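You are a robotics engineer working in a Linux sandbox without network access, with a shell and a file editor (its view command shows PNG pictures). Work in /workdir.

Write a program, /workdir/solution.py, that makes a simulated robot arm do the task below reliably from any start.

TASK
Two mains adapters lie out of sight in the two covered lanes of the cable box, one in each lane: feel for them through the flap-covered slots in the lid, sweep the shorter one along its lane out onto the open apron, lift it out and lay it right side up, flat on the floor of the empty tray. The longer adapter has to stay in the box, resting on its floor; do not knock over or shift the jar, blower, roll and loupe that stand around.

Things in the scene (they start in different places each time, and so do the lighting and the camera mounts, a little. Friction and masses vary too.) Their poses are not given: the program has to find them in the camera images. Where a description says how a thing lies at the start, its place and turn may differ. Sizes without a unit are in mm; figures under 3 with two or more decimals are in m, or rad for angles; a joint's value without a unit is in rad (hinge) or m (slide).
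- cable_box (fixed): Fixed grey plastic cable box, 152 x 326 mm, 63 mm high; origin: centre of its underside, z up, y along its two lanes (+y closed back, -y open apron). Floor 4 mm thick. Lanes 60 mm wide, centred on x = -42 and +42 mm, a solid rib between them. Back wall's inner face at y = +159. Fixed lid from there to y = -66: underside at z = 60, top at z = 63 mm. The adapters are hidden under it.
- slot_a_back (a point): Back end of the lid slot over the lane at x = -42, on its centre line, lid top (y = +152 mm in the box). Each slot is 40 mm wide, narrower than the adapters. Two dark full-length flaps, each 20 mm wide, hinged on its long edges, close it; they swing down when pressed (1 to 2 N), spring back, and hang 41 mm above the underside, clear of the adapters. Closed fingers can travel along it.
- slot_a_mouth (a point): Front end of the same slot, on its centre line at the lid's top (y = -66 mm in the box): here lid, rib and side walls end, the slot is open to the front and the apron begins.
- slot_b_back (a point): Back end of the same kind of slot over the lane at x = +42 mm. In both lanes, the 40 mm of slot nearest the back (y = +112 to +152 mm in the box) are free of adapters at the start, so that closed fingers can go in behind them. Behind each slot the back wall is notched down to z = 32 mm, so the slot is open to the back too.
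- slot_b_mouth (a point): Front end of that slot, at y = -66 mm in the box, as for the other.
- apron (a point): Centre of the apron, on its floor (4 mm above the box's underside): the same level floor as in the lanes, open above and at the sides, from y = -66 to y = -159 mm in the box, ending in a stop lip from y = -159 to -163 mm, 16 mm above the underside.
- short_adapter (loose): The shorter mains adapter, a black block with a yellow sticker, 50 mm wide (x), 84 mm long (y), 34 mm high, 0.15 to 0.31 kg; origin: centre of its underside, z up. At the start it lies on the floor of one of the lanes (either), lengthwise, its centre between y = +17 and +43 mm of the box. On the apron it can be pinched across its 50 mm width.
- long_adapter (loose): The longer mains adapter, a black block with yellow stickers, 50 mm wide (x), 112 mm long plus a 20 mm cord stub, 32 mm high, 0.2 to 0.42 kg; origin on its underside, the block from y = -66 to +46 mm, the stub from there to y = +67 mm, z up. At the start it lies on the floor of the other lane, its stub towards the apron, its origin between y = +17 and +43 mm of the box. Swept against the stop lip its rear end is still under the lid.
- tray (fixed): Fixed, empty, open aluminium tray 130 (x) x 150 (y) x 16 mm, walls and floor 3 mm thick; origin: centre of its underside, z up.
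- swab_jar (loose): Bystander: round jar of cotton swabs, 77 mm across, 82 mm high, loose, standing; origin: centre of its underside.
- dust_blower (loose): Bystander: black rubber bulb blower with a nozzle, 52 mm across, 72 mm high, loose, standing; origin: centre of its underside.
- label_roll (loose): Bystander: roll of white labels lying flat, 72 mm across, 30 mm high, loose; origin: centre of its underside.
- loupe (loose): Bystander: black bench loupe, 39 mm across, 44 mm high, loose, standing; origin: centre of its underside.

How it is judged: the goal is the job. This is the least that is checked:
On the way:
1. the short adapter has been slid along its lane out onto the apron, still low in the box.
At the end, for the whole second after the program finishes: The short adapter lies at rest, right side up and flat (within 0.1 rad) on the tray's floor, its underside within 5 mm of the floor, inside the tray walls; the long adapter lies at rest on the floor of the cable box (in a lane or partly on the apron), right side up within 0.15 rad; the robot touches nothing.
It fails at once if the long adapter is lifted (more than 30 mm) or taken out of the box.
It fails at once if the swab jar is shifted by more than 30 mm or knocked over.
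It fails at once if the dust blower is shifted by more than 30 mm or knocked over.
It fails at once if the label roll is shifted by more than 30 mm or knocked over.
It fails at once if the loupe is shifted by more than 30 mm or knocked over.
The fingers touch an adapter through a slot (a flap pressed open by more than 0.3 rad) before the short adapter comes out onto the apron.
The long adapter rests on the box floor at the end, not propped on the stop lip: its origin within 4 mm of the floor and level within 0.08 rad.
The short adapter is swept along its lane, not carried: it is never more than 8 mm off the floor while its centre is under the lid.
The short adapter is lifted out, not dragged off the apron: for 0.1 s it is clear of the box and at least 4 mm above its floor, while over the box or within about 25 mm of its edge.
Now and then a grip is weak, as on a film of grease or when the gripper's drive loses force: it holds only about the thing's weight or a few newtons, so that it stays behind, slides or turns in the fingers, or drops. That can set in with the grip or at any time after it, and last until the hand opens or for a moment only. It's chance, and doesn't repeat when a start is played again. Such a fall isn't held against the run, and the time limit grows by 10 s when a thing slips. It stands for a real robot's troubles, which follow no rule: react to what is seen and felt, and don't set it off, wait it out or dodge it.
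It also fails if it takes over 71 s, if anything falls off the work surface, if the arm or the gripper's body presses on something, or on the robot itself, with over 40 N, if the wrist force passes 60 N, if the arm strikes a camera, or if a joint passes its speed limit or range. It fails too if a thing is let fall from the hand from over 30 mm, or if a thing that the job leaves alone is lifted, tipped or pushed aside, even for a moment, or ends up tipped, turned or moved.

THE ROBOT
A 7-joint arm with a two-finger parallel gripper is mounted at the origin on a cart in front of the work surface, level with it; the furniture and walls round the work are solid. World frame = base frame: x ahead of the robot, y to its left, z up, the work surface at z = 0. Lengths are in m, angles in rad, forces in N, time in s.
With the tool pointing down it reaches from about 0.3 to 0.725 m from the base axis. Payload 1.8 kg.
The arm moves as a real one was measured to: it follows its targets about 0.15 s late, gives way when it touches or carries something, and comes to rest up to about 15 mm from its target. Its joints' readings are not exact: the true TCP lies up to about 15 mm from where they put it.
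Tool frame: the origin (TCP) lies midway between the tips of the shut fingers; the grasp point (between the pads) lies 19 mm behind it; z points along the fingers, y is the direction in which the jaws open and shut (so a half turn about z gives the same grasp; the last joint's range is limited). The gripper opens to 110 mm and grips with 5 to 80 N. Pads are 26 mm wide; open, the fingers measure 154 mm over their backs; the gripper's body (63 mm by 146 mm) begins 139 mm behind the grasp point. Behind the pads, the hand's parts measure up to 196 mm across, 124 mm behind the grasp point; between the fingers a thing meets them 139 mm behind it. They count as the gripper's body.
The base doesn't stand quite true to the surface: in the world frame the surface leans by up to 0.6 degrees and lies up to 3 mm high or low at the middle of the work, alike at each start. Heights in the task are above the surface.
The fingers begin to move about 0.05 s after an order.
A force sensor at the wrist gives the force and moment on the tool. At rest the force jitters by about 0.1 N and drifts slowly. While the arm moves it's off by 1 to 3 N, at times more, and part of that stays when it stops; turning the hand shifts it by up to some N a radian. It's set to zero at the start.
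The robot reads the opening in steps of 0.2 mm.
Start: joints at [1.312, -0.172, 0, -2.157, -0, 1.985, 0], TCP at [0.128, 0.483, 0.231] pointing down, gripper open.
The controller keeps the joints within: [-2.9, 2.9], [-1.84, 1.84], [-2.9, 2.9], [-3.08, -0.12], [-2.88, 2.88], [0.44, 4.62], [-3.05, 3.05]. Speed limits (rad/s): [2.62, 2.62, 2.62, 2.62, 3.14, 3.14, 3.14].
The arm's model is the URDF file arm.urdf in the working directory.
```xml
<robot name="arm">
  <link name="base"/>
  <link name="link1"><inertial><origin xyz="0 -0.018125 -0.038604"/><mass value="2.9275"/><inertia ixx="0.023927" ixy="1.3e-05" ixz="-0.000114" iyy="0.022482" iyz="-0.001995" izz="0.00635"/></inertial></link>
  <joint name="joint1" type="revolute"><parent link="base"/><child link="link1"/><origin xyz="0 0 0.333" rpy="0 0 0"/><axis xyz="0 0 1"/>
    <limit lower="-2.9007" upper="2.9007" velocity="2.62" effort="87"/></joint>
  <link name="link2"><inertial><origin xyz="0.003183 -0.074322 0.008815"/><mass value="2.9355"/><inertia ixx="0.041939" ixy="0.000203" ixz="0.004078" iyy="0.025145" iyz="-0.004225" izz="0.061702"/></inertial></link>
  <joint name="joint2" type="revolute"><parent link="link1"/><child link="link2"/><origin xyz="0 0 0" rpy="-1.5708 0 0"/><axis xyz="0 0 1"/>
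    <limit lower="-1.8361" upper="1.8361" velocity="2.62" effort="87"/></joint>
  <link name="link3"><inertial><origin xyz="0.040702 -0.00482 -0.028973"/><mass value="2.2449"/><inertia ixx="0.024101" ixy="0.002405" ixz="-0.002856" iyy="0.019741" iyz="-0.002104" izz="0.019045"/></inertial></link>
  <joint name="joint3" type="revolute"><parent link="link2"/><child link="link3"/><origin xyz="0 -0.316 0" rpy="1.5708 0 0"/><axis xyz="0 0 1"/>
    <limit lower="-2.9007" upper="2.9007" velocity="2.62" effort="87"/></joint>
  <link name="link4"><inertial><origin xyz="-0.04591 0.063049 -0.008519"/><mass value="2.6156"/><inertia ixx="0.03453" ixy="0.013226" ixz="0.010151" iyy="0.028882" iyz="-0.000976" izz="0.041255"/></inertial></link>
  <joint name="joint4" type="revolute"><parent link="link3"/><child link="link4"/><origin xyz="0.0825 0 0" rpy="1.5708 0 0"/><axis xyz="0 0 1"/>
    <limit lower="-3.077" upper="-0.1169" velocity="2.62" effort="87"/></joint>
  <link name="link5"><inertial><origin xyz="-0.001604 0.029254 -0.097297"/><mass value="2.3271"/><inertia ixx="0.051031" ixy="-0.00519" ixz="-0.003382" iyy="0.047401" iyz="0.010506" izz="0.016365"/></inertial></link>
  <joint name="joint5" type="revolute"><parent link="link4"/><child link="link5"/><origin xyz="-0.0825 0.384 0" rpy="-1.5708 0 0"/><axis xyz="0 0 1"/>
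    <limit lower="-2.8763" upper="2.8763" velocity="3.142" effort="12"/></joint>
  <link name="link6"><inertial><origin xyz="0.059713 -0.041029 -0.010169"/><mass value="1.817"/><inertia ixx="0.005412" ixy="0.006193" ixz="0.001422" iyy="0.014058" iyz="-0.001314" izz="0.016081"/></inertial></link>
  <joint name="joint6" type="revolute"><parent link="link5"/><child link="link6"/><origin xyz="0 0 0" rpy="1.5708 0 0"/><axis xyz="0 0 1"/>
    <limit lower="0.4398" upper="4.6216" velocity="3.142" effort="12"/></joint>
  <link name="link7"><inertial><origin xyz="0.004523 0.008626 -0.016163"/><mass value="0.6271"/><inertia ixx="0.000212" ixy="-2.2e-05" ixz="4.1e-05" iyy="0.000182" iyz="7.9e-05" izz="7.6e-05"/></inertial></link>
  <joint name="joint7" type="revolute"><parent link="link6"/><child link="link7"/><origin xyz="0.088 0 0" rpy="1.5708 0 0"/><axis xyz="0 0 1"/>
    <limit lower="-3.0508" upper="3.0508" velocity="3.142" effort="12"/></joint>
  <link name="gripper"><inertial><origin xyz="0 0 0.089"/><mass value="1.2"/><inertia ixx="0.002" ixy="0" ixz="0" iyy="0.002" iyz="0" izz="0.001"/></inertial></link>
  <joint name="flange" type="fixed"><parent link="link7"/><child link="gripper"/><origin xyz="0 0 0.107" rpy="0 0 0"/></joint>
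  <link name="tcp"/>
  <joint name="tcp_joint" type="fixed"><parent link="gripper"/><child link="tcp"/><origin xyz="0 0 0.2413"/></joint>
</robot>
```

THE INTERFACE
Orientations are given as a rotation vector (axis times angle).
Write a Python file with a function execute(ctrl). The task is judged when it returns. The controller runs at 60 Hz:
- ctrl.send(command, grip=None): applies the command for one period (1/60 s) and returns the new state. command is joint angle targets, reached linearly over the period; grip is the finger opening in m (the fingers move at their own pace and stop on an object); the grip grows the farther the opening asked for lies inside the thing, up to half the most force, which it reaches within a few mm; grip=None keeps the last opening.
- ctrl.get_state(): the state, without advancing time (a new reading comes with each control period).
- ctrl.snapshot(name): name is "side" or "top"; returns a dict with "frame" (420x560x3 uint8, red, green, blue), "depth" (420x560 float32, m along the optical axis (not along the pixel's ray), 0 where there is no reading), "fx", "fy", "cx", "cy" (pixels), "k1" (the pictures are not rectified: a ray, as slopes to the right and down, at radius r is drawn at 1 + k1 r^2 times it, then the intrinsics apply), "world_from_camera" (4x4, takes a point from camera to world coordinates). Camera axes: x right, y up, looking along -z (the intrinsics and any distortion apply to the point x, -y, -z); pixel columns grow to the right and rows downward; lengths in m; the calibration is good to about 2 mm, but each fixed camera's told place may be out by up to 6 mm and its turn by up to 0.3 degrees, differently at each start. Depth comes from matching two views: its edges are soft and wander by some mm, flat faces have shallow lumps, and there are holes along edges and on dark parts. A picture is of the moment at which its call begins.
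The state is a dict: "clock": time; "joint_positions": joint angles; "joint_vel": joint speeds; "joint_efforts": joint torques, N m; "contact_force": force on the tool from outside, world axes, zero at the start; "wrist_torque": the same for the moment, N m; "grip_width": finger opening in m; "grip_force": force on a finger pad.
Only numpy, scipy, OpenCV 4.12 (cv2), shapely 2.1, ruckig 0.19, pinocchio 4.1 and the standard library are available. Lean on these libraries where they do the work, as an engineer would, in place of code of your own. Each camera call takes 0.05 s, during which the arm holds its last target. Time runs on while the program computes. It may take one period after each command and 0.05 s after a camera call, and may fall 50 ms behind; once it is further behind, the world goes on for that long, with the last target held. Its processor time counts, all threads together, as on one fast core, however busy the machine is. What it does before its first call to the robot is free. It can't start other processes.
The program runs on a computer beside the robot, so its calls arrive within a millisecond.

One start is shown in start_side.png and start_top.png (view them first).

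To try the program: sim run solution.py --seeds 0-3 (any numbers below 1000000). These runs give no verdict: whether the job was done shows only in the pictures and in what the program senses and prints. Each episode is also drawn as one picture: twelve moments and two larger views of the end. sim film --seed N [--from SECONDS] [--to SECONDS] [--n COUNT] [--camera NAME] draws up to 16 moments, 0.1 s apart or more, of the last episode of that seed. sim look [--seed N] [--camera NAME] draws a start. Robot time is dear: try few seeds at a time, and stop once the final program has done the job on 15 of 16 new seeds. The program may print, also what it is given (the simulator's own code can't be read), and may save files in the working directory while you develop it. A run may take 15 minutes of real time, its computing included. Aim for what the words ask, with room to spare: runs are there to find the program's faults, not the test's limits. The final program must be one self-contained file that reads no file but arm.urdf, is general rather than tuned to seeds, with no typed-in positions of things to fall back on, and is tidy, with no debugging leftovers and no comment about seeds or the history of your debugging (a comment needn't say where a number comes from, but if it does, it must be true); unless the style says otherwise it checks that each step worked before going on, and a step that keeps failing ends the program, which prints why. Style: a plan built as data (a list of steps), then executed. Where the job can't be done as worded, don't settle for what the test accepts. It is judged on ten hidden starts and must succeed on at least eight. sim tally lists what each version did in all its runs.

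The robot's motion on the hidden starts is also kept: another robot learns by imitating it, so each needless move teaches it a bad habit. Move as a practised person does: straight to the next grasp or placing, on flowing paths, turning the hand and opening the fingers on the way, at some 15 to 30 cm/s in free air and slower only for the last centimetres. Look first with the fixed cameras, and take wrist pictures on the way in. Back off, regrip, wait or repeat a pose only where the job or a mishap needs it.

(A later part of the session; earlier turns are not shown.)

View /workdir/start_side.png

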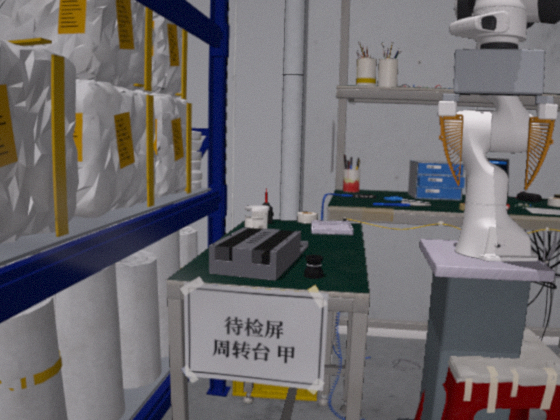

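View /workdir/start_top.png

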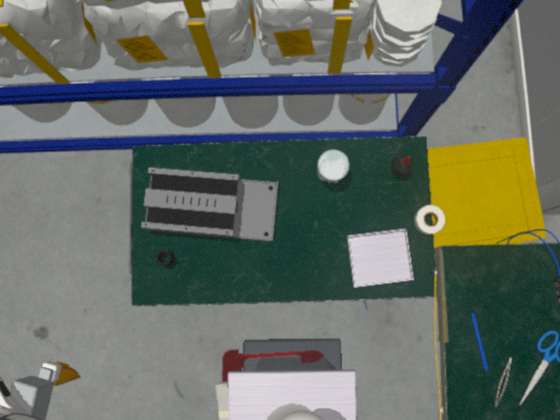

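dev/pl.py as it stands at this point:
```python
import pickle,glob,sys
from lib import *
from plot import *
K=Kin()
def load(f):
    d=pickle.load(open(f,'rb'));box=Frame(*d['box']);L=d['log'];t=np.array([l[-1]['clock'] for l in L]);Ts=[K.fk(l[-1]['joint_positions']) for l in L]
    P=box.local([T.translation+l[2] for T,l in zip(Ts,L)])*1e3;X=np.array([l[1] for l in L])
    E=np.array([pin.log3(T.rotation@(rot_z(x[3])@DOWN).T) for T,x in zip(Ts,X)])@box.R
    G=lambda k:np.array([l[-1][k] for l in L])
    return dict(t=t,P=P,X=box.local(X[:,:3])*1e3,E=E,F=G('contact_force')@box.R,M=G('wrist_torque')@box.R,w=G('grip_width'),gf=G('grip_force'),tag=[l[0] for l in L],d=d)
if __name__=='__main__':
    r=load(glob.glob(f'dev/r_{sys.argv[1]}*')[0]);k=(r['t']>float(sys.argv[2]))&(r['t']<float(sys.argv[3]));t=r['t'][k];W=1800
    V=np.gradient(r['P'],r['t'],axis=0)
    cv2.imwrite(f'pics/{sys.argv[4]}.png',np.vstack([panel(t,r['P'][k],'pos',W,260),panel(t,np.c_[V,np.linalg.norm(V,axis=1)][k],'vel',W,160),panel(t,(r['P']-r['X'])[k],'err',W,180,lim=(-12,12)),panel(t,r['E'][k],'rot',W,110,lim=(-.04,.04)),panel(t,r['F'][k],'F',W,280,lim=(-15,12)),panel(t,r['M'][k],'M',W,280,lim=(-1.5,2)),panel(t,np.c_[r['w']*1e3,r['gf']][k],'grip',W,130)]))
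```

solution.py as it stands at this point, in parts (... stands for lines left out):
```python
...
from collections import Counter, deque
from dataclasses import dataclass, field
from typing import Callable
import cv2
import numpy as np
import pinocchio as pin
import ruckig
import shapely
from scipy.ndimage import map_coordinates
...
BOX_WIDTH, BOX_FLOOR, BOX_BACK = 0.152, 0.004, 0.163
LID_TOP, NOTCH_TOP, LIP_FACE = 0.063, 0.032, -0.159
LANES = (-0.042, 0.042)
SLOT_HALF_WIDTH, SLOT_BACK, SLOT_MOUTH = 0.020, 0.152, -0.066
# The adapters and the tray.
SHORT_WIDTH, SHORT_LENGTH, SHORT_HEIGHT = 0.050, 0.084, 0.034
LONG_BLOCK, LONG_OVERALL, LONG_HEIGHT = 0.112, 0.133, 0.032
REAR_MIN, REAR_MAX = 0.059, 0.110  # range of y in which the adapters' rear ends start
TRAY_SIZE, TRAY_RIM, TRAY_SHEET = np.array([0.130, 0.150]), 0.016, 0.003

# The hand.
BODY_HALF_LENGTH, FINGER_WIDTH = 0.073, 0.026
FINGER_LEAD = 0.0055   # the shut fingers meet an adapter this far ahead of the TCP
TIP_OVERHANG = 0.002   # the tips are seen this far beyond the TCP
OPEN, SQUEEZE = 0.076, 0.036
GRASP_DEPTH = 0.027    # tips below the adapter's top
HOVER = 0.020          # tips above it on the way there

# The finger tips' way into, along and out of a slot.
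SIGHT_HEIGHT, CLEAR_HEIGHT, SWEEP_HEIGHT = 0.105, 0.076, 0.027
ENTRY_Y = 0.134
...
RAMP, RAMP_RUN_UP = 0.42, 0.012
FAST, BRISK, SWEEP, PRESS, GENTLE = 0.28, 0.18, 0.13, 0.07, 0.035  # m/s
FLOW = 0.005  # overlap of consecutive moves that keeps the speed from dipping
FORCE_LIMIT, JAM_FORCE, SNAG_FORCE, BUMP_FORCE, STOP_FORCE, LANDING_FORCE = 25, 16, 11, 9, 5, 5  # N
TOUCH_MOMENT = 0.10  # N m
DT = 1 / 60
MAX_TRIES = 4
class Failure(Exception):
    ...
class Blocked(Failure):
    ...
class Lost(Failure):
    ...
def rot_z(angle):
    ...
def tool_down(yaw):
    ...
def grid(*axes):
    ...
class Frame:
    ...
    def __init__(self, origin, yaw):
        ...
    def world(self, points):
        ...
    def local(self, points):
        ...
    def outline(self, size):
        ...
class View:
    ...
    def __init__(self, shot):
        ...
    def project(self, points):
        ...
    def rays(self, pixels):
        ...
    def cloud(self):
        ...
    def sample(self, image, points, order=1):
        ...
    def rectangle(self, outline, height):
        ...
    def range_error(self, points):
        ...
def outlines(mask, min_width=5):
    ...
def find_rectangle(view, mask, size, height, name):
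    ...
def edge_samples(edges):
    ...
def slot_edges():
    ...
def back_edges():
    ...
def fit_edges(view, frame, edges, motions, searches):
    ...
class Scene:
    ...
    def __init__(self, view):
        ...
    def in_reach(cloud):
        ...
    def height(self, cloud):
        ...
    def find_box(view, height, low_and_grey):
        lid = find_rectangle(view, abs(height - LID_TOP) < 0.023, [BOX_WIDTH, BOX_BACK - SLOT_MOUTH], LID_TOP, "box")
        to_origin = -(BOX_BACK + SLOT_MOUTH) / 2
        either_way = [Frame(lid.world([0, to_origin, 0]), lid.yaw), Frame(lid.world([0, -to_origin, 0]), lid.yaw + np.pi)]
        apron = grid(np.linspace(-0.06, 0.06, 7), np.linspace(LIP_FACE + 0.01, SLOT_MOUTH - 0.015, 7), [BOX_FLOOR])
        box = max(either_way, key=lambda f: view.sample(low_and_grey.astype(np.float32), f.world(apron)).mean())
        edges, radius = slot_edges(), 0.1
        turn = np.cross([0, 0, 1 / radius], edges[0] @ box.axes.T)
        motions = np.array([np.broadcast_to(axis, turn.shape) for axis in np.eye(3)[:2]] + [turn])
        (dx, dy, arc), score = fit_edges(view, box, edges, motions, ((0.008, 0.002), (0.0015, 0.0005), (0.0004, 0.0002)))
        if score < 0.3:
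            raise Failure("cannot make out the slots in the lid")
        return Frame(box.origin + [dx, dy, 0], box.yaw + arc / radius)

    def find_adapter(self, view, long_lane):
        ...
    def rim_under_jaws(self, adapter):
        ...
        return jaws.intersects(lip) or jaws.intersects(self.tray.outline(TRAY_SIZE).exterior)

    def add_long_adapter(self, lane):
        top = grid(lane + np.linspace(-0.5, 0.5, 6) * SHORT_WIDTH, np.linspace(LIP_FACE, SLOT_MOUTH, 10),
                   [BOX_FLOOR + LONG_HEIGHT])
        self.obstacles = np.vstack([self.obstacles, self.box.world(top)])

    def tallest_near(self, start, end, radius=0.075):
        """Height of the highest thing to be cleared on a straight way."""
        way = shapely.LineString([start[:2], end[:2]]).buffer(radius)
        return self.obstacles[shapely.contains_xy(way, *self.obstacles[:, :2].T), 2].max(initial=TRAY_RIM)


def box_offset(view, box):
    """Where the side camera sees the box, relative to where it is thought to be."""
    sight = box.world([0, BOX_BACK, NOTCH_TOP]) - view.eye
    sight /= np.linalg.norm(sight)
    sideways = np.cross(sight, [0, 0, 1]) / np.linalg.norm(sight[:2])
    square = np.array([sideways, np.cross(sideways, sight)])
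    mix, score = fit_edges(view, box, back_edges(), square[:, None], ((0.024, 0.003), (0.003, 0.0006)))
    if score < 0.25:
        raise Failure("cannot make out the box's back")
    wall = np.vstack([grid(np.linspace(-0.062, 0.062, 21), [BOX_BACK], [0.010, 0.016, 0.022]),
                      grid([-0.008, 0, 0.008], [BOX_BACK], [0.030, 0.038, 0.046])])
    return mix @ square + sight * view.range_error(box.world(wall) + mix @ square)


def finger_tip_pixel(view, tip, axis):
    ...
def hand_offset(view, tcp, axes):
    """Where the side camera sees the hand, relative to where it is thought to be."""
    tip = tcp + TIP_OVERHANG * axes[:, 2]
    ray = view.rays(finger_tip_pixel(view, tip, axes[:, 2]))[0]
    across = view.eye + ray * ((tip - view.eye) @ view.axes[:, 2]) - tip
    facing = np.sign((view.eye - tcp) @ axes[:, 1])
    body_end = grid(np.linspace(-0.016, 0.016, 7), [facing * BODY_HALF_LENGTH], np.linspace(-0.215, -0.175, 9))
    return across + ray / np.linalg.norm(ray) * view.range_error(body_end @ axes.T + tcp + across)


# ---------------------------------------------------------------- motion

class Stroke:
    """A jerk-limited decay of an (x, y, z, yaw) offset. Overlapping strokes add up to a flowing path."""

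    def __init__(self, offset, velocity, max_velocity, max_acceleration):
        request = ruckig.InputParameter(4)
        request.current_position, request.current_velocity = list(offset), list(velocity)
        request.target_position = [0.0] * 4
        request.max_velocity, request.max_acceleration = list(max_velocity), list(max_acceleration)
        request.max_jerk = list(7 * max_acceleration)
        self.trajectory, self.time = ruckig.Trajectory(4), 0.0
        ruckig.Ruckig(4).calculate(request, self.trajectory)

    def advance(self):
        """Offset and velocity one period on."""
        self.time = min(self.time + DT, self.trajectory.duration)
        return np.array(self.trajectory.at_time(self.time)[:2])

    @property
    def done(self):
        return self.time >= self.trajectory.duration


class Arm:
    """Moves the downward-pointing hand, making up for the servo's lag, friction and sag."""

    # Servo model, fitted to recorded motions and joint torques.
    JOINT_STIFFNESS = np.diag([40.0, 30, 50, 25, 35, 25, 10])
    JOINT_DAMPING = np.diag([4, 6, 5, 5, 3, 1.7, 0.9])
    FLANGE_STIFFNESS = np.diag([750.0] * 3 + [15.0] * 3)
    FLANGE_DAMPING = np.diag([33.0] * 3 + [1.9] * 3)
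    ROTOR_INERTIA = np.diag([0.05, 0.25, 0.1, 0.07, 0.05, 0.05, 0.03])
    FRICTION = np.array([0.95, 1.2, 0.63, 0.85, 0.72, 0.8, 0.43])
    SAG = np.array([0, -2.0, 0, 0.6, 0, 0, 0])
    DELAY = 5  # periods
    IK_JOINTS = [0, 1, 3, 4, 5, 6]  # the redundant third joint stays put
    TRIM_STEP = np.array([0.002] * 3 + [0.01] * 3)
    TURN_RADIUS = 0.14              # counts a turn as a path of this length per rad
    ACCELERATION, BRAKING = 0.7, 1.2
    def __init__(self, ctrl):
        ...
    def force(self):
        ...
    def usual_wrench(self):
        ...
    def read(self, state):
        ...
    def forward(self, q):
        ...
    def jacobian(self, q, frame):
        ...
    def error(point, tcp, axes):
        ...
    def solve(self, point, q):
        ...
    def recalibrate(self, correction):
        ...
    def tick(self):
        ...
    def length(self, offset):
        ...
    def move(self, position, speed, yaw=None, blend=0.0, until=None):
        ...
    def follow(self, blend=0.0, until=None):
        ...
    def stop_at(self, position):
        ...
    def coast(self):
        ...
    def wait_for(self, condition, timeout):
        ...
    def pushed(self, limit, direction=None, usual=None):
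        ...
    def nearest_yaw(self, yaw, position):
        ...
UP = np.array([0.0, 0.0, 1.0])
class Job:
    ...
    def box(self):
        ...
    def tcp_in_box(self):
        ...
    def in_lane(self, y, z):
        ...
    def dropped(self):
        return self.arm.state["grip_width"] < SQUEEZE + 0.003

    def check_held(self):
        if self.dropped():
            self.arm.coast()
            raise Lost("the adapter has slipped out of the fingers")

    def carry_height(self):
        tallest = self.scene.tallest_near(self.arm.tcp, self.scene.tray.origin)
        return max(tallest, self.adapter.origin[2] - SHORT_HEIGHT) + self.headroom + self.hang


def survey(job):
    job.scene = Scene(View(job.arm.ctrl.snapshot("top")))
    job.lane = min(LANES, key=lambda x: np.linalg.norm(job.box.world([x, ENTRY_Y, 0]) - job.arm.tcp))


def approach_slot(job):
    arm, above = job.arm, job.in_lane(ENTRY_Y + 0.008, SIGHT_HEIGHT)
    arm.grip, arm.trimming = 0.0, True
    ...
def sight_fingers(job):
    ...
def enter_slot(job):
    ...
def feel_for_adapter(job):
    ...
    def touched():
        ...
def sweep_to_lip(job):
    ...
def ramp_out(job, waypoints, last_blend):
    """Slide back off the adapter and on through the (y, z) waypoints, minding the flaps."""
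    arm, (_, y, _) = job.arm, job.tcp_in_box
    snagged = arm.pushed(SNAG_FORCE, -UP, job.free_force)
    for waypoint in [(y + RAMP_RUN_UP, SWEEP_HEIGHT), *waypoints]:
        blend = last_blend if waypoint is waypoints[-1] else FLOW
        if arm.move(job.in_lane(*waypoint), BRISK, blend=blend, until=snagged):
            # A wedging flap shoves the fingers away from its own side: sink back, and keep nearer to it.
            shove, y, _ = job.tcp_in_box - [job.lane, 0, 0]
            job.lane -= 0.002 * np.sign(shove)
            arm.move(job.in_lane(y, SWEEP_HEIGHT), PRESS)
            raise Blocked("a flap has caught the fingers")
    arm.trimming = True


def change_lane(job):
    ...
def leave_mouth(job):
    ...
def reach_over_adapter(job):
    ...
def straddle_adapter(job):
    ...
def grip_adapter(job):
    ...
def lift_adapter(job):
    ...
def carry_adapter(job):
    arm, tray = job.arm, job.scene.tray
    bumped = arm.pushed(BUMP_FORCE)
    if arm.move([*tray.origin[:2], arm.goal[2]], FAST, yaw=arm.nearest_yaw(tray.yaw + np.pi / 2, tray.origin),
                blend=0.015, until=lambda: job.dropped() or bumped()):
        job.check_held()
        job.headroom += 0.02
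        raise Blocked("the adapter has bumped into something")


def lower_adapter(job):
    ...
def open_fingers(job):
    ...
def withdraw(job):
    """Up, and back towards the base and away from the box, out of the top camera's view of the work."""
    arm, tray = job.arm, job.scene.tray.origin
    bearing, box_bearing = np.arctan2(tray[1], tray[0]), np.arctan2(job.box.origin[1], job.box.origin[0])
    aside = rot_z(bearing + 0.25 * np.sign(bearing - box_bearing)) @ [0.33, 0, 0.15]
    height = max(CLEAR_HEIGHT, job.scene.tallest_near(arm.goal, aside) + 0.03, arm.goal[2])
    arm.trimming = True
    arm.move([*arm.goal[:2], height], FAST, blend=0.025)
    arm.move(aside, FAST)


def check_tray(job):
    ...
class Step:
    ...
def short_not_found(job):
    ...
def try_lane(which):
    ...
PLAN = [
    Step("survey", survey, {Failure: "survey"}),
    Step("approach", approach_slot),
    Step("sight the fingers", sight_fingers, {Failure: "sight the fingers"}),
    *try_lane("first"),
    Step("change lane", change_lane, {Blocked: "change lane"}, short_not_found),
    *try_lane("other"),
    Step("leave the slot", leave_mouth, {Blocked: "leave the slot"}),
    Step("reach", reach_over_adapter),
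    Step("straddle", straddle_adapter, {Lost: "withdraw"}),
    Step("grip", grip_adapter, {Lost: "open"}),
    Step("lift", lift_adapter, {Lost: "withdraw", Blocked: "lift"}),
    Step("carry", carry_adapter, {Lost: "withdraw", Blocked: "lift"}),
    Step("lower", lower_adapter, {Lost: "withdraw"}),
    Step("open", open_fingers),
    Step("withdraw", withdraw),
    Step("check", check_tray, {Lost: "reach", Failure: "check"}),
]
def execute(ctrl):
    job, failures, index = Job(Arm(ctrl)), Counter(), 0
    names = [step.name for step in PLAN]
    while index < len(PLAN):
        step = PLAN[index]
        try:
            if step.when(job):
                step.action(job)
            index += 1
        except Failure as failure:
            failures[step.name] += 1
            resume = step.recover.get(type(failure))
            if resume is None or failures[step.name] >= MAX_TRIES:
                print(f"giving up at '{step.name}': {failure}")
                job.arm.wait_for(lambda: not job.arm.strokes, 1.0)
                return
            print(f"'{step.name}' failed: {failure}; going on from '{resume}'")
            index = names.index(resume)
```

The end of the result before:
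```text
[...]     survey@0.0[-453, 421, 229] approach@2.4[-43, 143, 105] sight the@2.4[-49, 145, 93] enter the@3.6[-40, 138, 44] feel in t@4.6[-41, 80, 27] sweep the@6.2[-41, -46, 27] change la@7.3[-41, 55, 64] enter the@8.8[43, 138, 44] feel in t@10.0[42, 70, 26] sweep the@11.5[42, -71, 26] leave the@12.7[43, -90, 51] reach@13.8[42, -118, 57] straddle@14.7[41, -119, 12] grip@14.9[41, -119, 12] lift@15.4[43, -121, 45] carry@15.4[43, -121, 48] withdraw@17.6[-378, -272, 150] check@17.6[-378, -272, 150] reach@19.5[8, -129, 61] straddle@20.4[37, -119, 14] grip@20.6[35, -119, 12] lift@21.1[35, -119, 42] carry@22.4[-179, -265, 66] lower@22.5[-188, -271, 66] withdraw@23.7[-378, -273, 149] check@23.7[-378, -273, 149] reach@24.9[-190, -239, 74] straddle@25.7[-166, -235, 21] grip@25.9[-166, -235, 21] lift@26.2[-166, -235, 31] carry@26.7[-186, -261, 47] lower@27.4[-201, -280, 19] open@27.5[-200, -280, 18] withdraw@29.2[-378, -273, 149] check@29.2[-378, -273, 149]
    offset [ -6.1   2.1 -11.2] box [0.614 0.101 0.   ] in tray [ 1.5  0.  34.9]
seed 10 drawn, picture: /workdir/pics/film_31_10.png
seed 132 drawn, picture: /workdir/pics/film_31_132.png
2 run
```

```bash
cd /workdir; python3 dev/pl.py 0.614_0.101 14.3 17 p0; cat > dev/t10.py <<'E'
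import sys,pickle,glob;sys.path.insert(0,'.')
from solution import *
for f in glob.glob('dev/r_*'):
    d=pickle.load(open(f,'rb'));s=Scene(View(d['shots'][0][2]));o=shapely.MultiPoint(s.obstacles[:,:2]);r=[]
    for x in LANES:
        a=Frame(s.box.world([x,-.117,0]),s.box.yaw)
        H=shapely.union_all([fr.outline(sz) for fr in(a,s.tray) for sz in([.05,.084],[.1,.026])]).convex_hull
        r.append((round(H.distance(o)*1e3),round(s.tallest_near(a.origin,s.tray.origin)*1e3)))
    print(f,r)
E
python3 dev/t10.py
```

View /workdir/pics/p0.png

```text
dev/r_0.529_0.212.pkl [(61, 16), (39, 16)]
dev/r_0.462_0.136.pkl [(66, 16), (66, 16)]
dev/r_0.611_0.060.pkl [(79, 16), (30, 16)]
dev/r_0.562_0.113.pkl [(71, 16), (22, 83)]
dev/r_0.528_0.122.pkl [(127, 16), (81, 16)]
dev/r_0.611_0.074.pkl [(64, 16), (16, 89)]
dev/r_0.561_0.195.pkl [(66, 16), (66, 16)]
dev/r_0.603_0.140.pkl [(48, 16), (8, 87)]
dev/r_0.543_0.210.pkl [(72, 16), (45, 16)]
dev/r_0.495_0.078.pkl [(91, 16), (91, 16)]
dev/r_0.467_0.159.pkl [(57, 16), (57, 16)]
dev/r_0.614_0.101.pkl [(91, 16), (56, 16)]
dev/r_0.558_0.200.pkl [(195, 16), (183, 16)]
dev/r_0.457_0.179.pkl [(68, 16), (60, 16)]
dev/r_0.570_0.018.pkl [(68, 16), (26, 88)]
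dev/r_0.526_0.165.pkl [(47, 16), (38, 16)]
```

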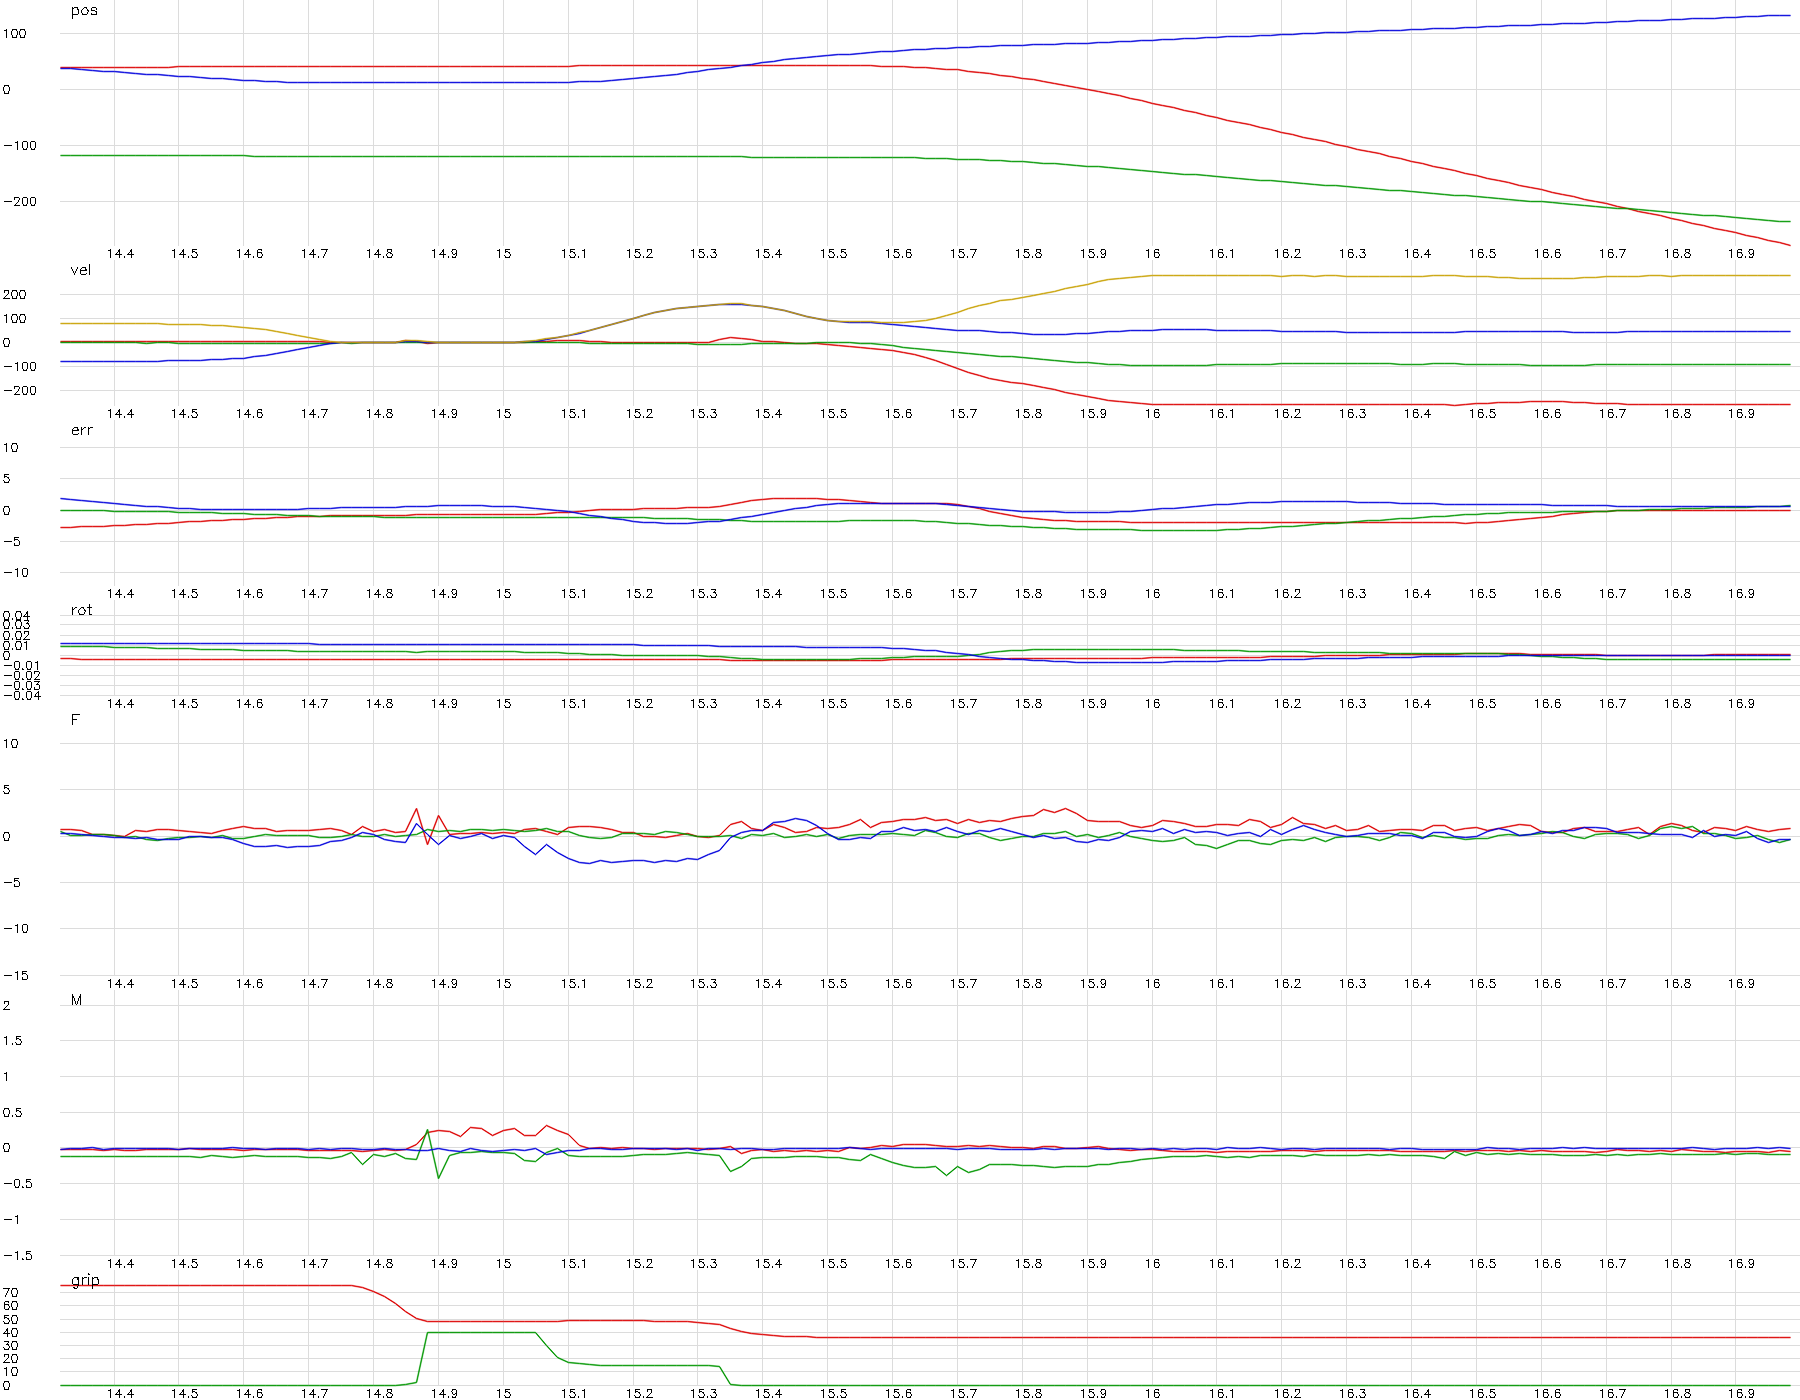

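```bash
cd /workdir; python3 - <<'E'
s=open('solution.py').read()
def rep(a,b):
    global s
    assert s.count(a)==1,a
    s=s.replace(a,b)
def between(a,b,new):
    global s
    i=s.index(a);j=s.index(b,i);s=s[:i]+new+s[j:]
between('    def tallest_near','\n\ndef box_offset','''    def tallest_in(self, region):
        """Height of the highest thing to be cleared in a region of the table."""
        return self.obstacles[shapely.contains_xy(region, *self.obstacles[:, :2].T), 2].max(initial=TRAY_RIM)

    def tallest_near(self, start, end, radius):
        return self.tallest_in(shapely.LineString([start[:2], end[:2]]).buffer(radius))
''')
between('    def carry_height','\n\ndef survey','''    def placing_yaw(self):
        return self.arm.nearest_yaw(self.scene.tray.yaw + np.pi / 2, self.scene.tray.origin)

    def carry_height(self):
        """As low as the things on the way allow, so that a slipping adapter has little way to fall."""
        poses = np.linspace(self.arm.goal, [*self.scene.tray.origin, self.placing_yaw()], 5)
        sizes = ([SHORT_LENGTH, SHORT_WIDTH], [FINGER_WIDTH, SHORT_WIDTH + 2 * FINGER_THICKNESS])
        swept = shapely.union_all([Frame(pose[:3], pose[3]).outline(size) for pose in poses for size in sizes])
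        tallest = self.scene.tallest_in(swept.convex_hull.buffer(0.02))
        return max(tallest, self.adapter.origin[2] - SHORT_HEIGHT) + self.headroom + self.hang
''')
rep("BODY_HALF_LENGTH, FINGER_WIDTH = 0.073, 0.026","BODY_HALF_LENGTH, FINGER_WIDTH, FINGER_THICKNESS = 0.073, 0.026, 0.025")
rep("tallest_near(arm.goal, aside)","tallest_near(arm.goal, aside, 0.075)")
rep("yaw=arm.nearest_yaw(tray.yaw + np.pi / 2, tray.origin),","yaw=job.placing_yaw(),")
rep("OPEN, SQUEEZE = 0.076","OPEN, SQUEEZE = 0.074")
rep('''        if arm.move(job.in_lane(*waypoint), BRISK, blend=blend''','''        if arm.move(job.in_lane(*waypoint), BRISK, blend=blend''')
rep('''        either_way = [Frame(lid.world([0, to_origin, 0]), lid.yaw), Frame(lid.world([0, -to_origin, 0]), lid.yaw + np.pi)]
''','''        either_way = [Frame(lid.world([0, to_origin, 0]), lid.yaw),
                      Frame(lid.world([0, -to_origin, 0]), lid.yaw + np.pi)]
''')
rep('''        (dx, dy, arc), score = fit_edges(view, box, edges, motions, ((0.008, 0.002), (0.0015, 0.0005), (0.0004, 0.0002)))
''','''        searches = ((0.008, 0.002), (0.0015, 0.0005), (0.0004, 0.0002))
        (dx, dy, arc), score = fit_edges(view, box, edges, motions, searches)
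''')
rep("# Servo model, fitted to recorded motions and joint torques.","# Approximate servo model, after recorded motions and joint torques.")
rep('''    job, failures, index = Job''','''    """Run the plan; a failed step leads to its recovery step, or ends the job if it keeps failing."""
    job, failures, index = Job''')
open('solution.py','w').write(s)
E
awk 'length>120' solution.py; sed -n '1,75p;495,800p' solution.py
```

```text
"""Feel for the shorter adapter in the cable box, sweep it out and lay it in the tray.

The top camera finds the box and the tray; the side camera then measures where the fingers
really are relative to the box. An adapter's length is felt by pushing it up against the stop
lip: if the one in the first lane proves to be the long one, it is left lying there.
The job is the list PLAN at the end of the file. Lengths are in m.
"""
from collections import Counter, deque
from dataclasses import dataclass, field
from typing import Callable

import cv2
import numpy as np
import pinocchio as pin
import ruckig
import shapely
from scipy.ndimage import map_coordinates

cv2.setNumThreads(1)

# The cable box, in its own frame.
BOX_WIDTH, BOX_FLOOR, BOX_BACK = 0.152, 0.004, 0.163
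LID_TOP, NOTCH_TOP, LIP_FACE = 0.063, 0.032, -0.159
LANES = (-0.042, 0.042)
SLOT_HALF_WIDTH, SLOT_BACK, SLOT_MOUTH = 0.020, 0.152, -0.066

# The adapters and the tray.
SHORT_WIDTH, SHORT_LENGTH, SHORT_HEIGHT = 0.050, 0.084, 0.034
LONG_BLOCK, LONG_OVERALL, LONG_HEIGHT = 0.112, 0.133, 0.032
REAR_MIN, REAR_MAX = 0.059, 0.110  # range of y in which the adapters' rear ends start
TRAY_SIZE, TRAY_RIM, TRAY_SHEET = np.array([0.130, 0.150]), 0.016, 0.003

# The hand.
BODY_HALF_LENGTH, FINGER_WIDTH, FINGER_THICKNESS = 0.073, 0.026, 0.025
FINGER_LEAD = 0.0055   # the shut fingers meet an adapter this far ahead of the TCP
TIP_OVERHANG = 0.002   # the tips are seen this far beyond the TCP
OPEN, SQUEEZE = 0.074, 0.036
GRASP_DEPTH = 0.027    # tips below the adapter's top
HOVER = 0.020          # tips above it on the way there

# The finger tips' way into, along and out of a slot.
SIGHT_HEIGHT, CLEAR_HEIGHT, SWEEP_HEIGHT = 0.105, 0.076, 0.027
ENTRY_Y = 0.134
# Rising more steeply than RAMP, or before they slide, the fingers can wedge between the flaps.
RAMP, RAMP_RUN_UP = 0.42, 0.012

FAST, BRISK, SWEEP, PRESS, GENTLE = 0.28, 0.18, 0.13, 0.07, 0.035  # m/s
FLOW = 0.005  # overlap of consecutive moves that keeps the speed from dipping
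FORCE_LIMIT, JAM_FORCE, SNAG_FORCE, BUMP_FORCE, STOP_FORCE, LANDING_FORCE = 25, 16, 11, 9, 5, 5  # N
TOUCH_MOMENT = 0.10  # N m
DT = 1 / 60
MAX_TRIES = 4


class Failure(Exception):
    """A step did not work."""


class Blocked(Failure):
    """The hand met something unexpected."""


class Lost(Failure):
    """The adapter is not where it should be."""


# ---------------------------------------------------------------- geometry

def rot_z(angle):
    return pin.rpy.rpyToMatrix(0.0, 0.0, float(angle))


def tool_down(yaw):
    return rot_z(yaw) @ np.diag([1.0, -1.0, -1.0])

        self.goal = np.r_[position, self.point[3] + 0.15 * self.velocity[3]]
        scale = np.array([1, 1, 1, 1 / self.TURN_RADIUS])
        self.strokes = [Stroke(self.point - self.goal, self.velocity, FAST * scale, self.BRAKING * scale)]

    def coast(self):
        """Replace a sudden stop by a smooth run-out that the next move can carry on from."""
        self.stop_at(self.point[:3] + self.velocity[:3] * (0.08 + abs(self.velocity[:3]) / (2 * self.BRAKING)))

    def wait_for(self, condition, timeout):
        for _ in range(round(timeout / DT)):
            if condition():
                return True
            self.tick()
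        return False

    def pushed(self, limit, direction=None, usual=None):
        """A test for the force having grown by more than the limit, in one direction or in any."""
        usual = self.usual_wrench()[:3] if usual is None else usual
        if direction is None:
            return lambda: np.linalg.norm(self.force - usual) > limit
        return lambda: (self.force - usual) @ direction > limit

    def nearest_yaw(self, yaw, position):
        """Of the equivalent turns of the hand, the handiest that keeps the last joint mid-range."""
        bearing = np.arctan2(position[1], position[0])
        options = bearing + (yaw - bearing) % np.pi - np.array([0, np.pi])
        options = options[abs(options - bearing) < 2.5]
        return min(options, key=lambda option: abs(option - self.goal[3]) + 0.3 * abs(option - bearing))


# ---------------------------------------------------------------- the steps

UP = np.array([0.0, 0.0, 1.0])


@dataclass
class Job:
    """What is known so far."""
    arm: Arm
    scene: Scene = None
    lane: float = None             # x of the lane being worked on
    long_lane: float = None        # set once the long adapter has been pushed to the lip
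    free_force: np.ndarray = None  # the force read just before entering a slot
    adapter: Frame = None          # the centre of the short adapter's top, once known
    hang: float = 0.0              # how far its underside is below the tips that grip it
    headroom: float = 0.020        # between the carried adapter and what it passes over

    @property
    def box(self):
        return self.scene.box

    @property
    def tcp_in_box(self):
        return self.box.local(self.arm.tcp)

    def in_lane(self, y, z):
        return self.box.world([self.lane, y, z])

    def dropped(self):
        return self.arm.state["grip_width"] < SQUEEZE + 0.003

    def check_held(self):
        if self.dropped():
            self.arm.coast()
            raise Lost("the adapter has slipped out of the fingers")

    def placing_yaw(self):
        return self.arm.nearest_yaw(self.scene.tray.yaw + np.pi / 2, self.scene.tray.origin)

    def carry_height(self):
        """As low as the things on the way allow, so that a slipping adapter has little way to fall."""
        poses = np.linspace(self.arm.goal, [*self.scene.tray.origin, self.placing_yaw()], 5)
        sizes = ([SHORT_LENGTH, SHORT_WIDTH], [FINGER_WIDTH, SHORT_WIDTH + 2 * FINGER_THICKNESS])
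        swept = shapely.union_all([Frame(pose[:3], pose[3]).outline(size) for pose in poses for size in sizes])
        tallest = self.scene.tallest_in(swept.convex_hull.buffer(0.02))
        return max(tallest, self.adapter.origin[2] - SHORT_HEIGHT) + self.headroom + self.hang


def survey(job):
    job.scene = Scene(View(job.arm.ctrl.snapshot("top")))
    job.lane = min(LANES, key=lambda x: np.linalg.norm(job.box.world([x, ENTRY_Y, 0]) - job.arm.tcp))


def approach_slot(job):
    arm, above = job.arm, job.in_lane(ENTRY_Y + 0.008, SIGHT_HEIGHT)
    arm.grip, arm.trimming = 0.0, True
    arm.move(above, FAST, yaw=arm.nearest_yaw(job.box.yaw, above))
    if not arm.wait_for(lambda: arm.state["grip_width"] < 0.003, 1.5):
        raise Failure("the fingers do not shut")


def sight_fingers(job):
    arm = job.arm
    view = View(arm.ctrl.snapshot("side"))
    correction = hand_offset(view, arm.tcp, arm.axes) - box_offset(view, job.box)
    if np.linalg.norm(correction) > 0.04:
        raise Failure("the fingers are seen implausibly far from where they should be")
    arm.recalibrate(correction)


def enter_slot(job):
    arm = job.arm
    job.free_force = arm.usual_wrench()[:3]
    jammed = arm.pushed(JAM_FORCE)
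    arm.move(job.in_lane(ENTRY_Y + 0.006, CLEAR_HEIGHT), FAST, blend=FLOW)
    arm.trimming = False
    if arm.move(job.in_lane(ENTRY_Y, SWEEP_HEIGHT), PRESS, blend=FLOW, until=jammed):
        raise Blocked("the fingers do not pass the flaps")


def feel_for_adapter(job):
    """Slide forward until the adapter's drag adds a step to the steady drag of the flaps."""
    arm = job.arm

    def touched():
        rise = (np.array(arm.wrenches)[-2:, 3:] - arm.usual_wrench()[3:]) @ job.box.axes[:, 0]
        return job.tcp_in_box[1] < REAR_MAX and rise.mean() > TOUCH_MOMENT

    if not arm.move(job.in_lane(REAR_MIN - 0.025, SWEEP_HEIGHT), PRESS, blend=FLOW, until=touched):
        raise Lost("no adapter is felt yet")
    arm.coast()


def sweep_to_lip(job):
    """Push the adapter until the lip stops it, which gives its length."""
    arm = job.arm
    stopped = arm.pushed(STOP_FORCE, job.box.axes[:, 1])
    slow_from = LIP_FACE + FINGER_LEAD + (LONG_BLOCK if job.long_lane is None else SHORT_LENGTH) + 0.004
    if not ((job.tcp_in_box[1] > slow_from
             and arm.move(job.in_lane(slow_from, SWEEP_HEIGHT), SWEEP, blend=FLOW, until=stopped))
            or arm.move(job.in_lane(LIP_FACE + SHORT_LENGTH - 0.02, SWEEP_HEIGHT), GENTLE, until=stopped)):
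        raise Failure("no adapter comes up against the stop lip")
    length = job.tcp_in_box[1] - FINGER_LEAD - LIP_FACE
    if length > LONG_OVERALL + 0.012:
        raise Blocked("the adapter sticks in its lane")
    print(f"the adapter in the lane at x = {job.lane * 1e3:+.0f} mm feels {length * 1e3:.0f} mm long")
    if length < (SHORT_LENGTH + LONG_BLOCK) / 2:
        job.adapter = Frame(job.in_lane(LIP_FACE + length - SHORT_LENGTH / 2, BOX_FLOOR + SHORT_HEIGHT), job.box.yaw)
    elif job.long_lane is None:
        job.long_lane = job.lane
        job.scene.add_long_adapter(job.lane)
    else:
        raise Failure("neither adapter comes clear of the lid")


def ramp_out(job, waypoints, last_blend):
    """Slide back off the adapter and on through the (y, z) waypoints, minding the flaps."""
    arm, (_, y, _) = job.arm, job.tcp_in_box
    snagged = arm.pushed(SNAG_FORCE, -UP, job.free_force)
    for waypoint in [(y + RAMP_RUN_UP, SWEEP_HEIGHT), *waypoints]:
        blend = last_blend if waypoint is waypoints[-1] else FLOW
        if arm.move(job.in_lane(*waypoint), BRISK, blend=blend, until=snagged):
            # A wedging flap shoves the fingers away from its own side: sink back, and keep nearer to it.
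            shove, y, _ = job.tcp_in_box - [job.lane, 0, 0]
            job.lane -= 0.002 * np.sign(shove)
            arm.move(job.in_lane(y, SWEEP_HEIGHT), PRESS)
            raise Blocked("a flap has caught the fingers")
    arm.trimming = True


def change_lane(job):
    """Ramp up and out of the slot on the way back to the other lane's entry."""
    run = RAMP_RUN_UP + (CLEAR_HEIGHT - SWEEP_HEIGHT) / RAMP
    ramp_out(job, [(job.tcp_in_box[1] + run, CLEAR_HEIGHT)], last_blend=0.02)
    if job.tcp_in_box[2] < LID_TOP - 0.008:
        raise Failure("the fingers have not come out of the slot")
    job.lane = max(LANES, key=lambda x: abs(x - job.long_lane))


def leave_mouth(job):
    """Rise over the adapter's rear edge on two short ramps, back and then forward out of the slot."""
    top, rise = BOX_FLOOR + SHORT_HEIGHT, 0.008
    turning_point = (job.tcp_in_box[1] + RAMP_RUN_UP + rise / RAMP, SWEEP_HEIGHT + rise)
    ramp_out(job, [turning_point, (SLOT_MOUTH - 0.040, top + HOVER)], last_blend=0.008)
    if job.tcp_in_box[1] > SLOT_MOUTH - 0.008:
        raise Failure("the fingers have not come out of the slot")


def reach_over_adapter(job):
    arm, top = job.arm, job.adapter.origin
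    height = max(top[2], job.scene.tallest_near(arm.tcp, top, 0.06)) + HOVER
    arm.move([*top[:2], height], FAST, yaw=arm.nearest_yaw(job.adapter.yaw + np.pi / 2, top), blend=0.11)
    arm.grip = OPEN  # only now, so that the fingers do not swing out against the lid
    arm.follow(blend=0.015)
    if not arm.wait_for(lambda: arm.state["grip_width"] > OPEN - 0.008, 1.5):
        raise Failure("the fingers do not open")


def straddle_adapter(job):
    arm, top = job.arm, job.adapter.origin
    lowest = TRAY_RIM + 0.005 if job.scene.rim_under_jaws(job.adapter) else 0.008
    landed = arm.pushed(BUMP_FORCE, UP)
    if ((arm.goal[2] > top[2] + 0.03 and arm.move(top + 0.01 * UP, BRISK, blend=FLOW, until=landed))
            or arm.move([*top[:2], max(top[2] - GRASP_DEPTH, lowest)], PRESS, until=landed)):
        if top[2] - arm.tcp[2] < 0.010:
            raise Lost("the fingers have come down on something")
        arm.move(arm.tcp + 0.002 * UP, GENTLE)
    job.hang = SHORT_HEIGHT - (top[2] - arm.goal[2])


def grip_adapter(job):
    arm = job.arm
    arm.grip, arm.trimming = SQUEEZE, False
    arm.wait_for(lambda: arm.state["grip_force"] > 20 or job.dropped(), 0.6)
    width = arm.state["grip_width"]
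    if abs(width - SHORT_WIDTH) > 0.008:
        raise Lost(f"the fingers have closed to {width * 1e3:.0f} mm")


def lift_adapter(job):
    arm = job.arm
    caught = arm.pushed(JAM_FORCE, -UP)
    if arm.move([*arm.tcp[:2], job.carry_height()], BRISK, blend=0.008, until=lambda: job.dropped() or caught()):
        job.check_held()
        raise Blocked("the adapter is caught on something")
    arm.trimming = True


def carry_adapter(job):
    arm, tray = job.arm, job.scene.tray
    bumped = arm.pushed(BUMP_FORCE)
    if arm.move([*tray.origin[:2], arm.goal[2]], FAST, yaw=job.placing_yaw(),
                blend=0.015, until=lambda: job.dropped() or bumped()):
        job.check_held()
        job.headroom += 0.02
        raise Blocked("the adapter has bumped into something")


def lower_adapter(job):
    """Down until the tray carries the adapter, however it now sits in the fingers."""
    arm = job.arm
    seated = job.scene.tray.world([0, 0, TRAY_SHEET + job.hang])
    bumped, landed = arm.pushed(BUMP_FORCE, UP), arm.pushed(LANDING_FORCE, UP)
    arm.trimming = False
    arm.move(seated + 0.008 * UP, SWEEP, blend=FLOW, until=lambda: job.dropped() or bumped())
    job.check_held()
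    if not arm.move(seated - 0.02 * UP, GENTLE, until=lambda: job.dropped() or landed()):
        raise Failure("the tray's floor is not felt")


def open_fingers(job):
    arm = job.arm
    arm.grip = OPEN
    if not arm.wait_for(lambda: arm.state["grip_width"] > OPEN - 0.010, 1.5):
        raise Failure("the fingers do not open")


def withdraw(job):
    """Up, and back towards the base and away from the box, out of the top camera's view of the work."""
    arm, tray = job.arm, job.scene.tray.origin
    bearing, box_bearing = np.arctan2(tray[1], tray[0]), np.arctan2(job.box.origin[1], job.box.origin[0])
    aside = rot_z(bearing + 0.25 * np.sign(bearing - box_bearing)) @ [0.33, 0, 0.15]
    height = max(CLEAR_HEIGHT, job.scene.tallest_near(arm.goal, aside, 0.075) + 0.03, arm.goal[2])
    arm.trimming = True
    arm.move([*arm.goal[:2], height], FAST, blend=0.025)
    arm.move(aside, FAST)


def check_tray(job):
    job.adapter = job.scene.find_adapter(View(job.arm.ctrl.snapshot("top")), job.long_lane)
    floor = job.scene.tray.outline(TRAY_SIZE - 2 * TRAY_SHEET)
    footprint = job.adapter.outline([SHORT_WIDTH, SHORT_LENGTH])
    room = floor.exterior.distance(footprint)
    if not floor.contains(footprint) or room < 0.005:
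        raise Lost("the adapter is not well inside the tray")
    print(f"the short adapter lies in the tray, {room * 1e3:.0f} mm from the nearest wall")


# ---------------------------------------------------------------- the plan

@dataclass
class Step:
    name: str
    action: Callable
    recover: dict = field(default_factory=dict)  # kind of failure -> name of the step to go on from
    when: Callable = lambda job: True


def short_not_found(job):
    return job.adapter is None


def try_lane(which):
    """The steps that feel out one lane; they are skipped once the short adapter is found."""
    sweep = f"sweep the {which} lane"
    return [
        Step(f"enter the {which} slot", enter_slot, {Blocked: "approach"}, short_not_found),
        Step(f"feel in the {which} lane", feel_for_adapter, {Lost: sweep}, short_not_found),
        Step(sweep, sweep_to_lip, {Blocked: sweep}, short_not_found),
    ]


PLAN = [
    Step("survey", survey, {Failure: "survey"}),
    Step("approach", approach_slot),
    Step("sight the fingers", sight_fingers, {Failure: "sight the fingers"}),
    *try_lane("first"),
    Step("change lane", change_lane, {Blocked: "change lane"}, short_not_found),
    *try_lane("other"),
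    Step("leave the slot", leave_mouth, {Blocked: "leave the slot"}),
    Step("reach", reach_over_adapter),
    Step("straddle", straddle_adapter, {Lost: "withdraw"}),
    Step("grip", grip_adapter, {Lost: "open"}),
    Step("lift", lift_adapter, {Lost: "withdraw", Blocked: "lift"}),
    Step("carry", carry_adapter, {Lost: "withdraw", Blocked: "lift"}),
    Step("lower", lower_adapter, {Lost: "withdraw"}),
```

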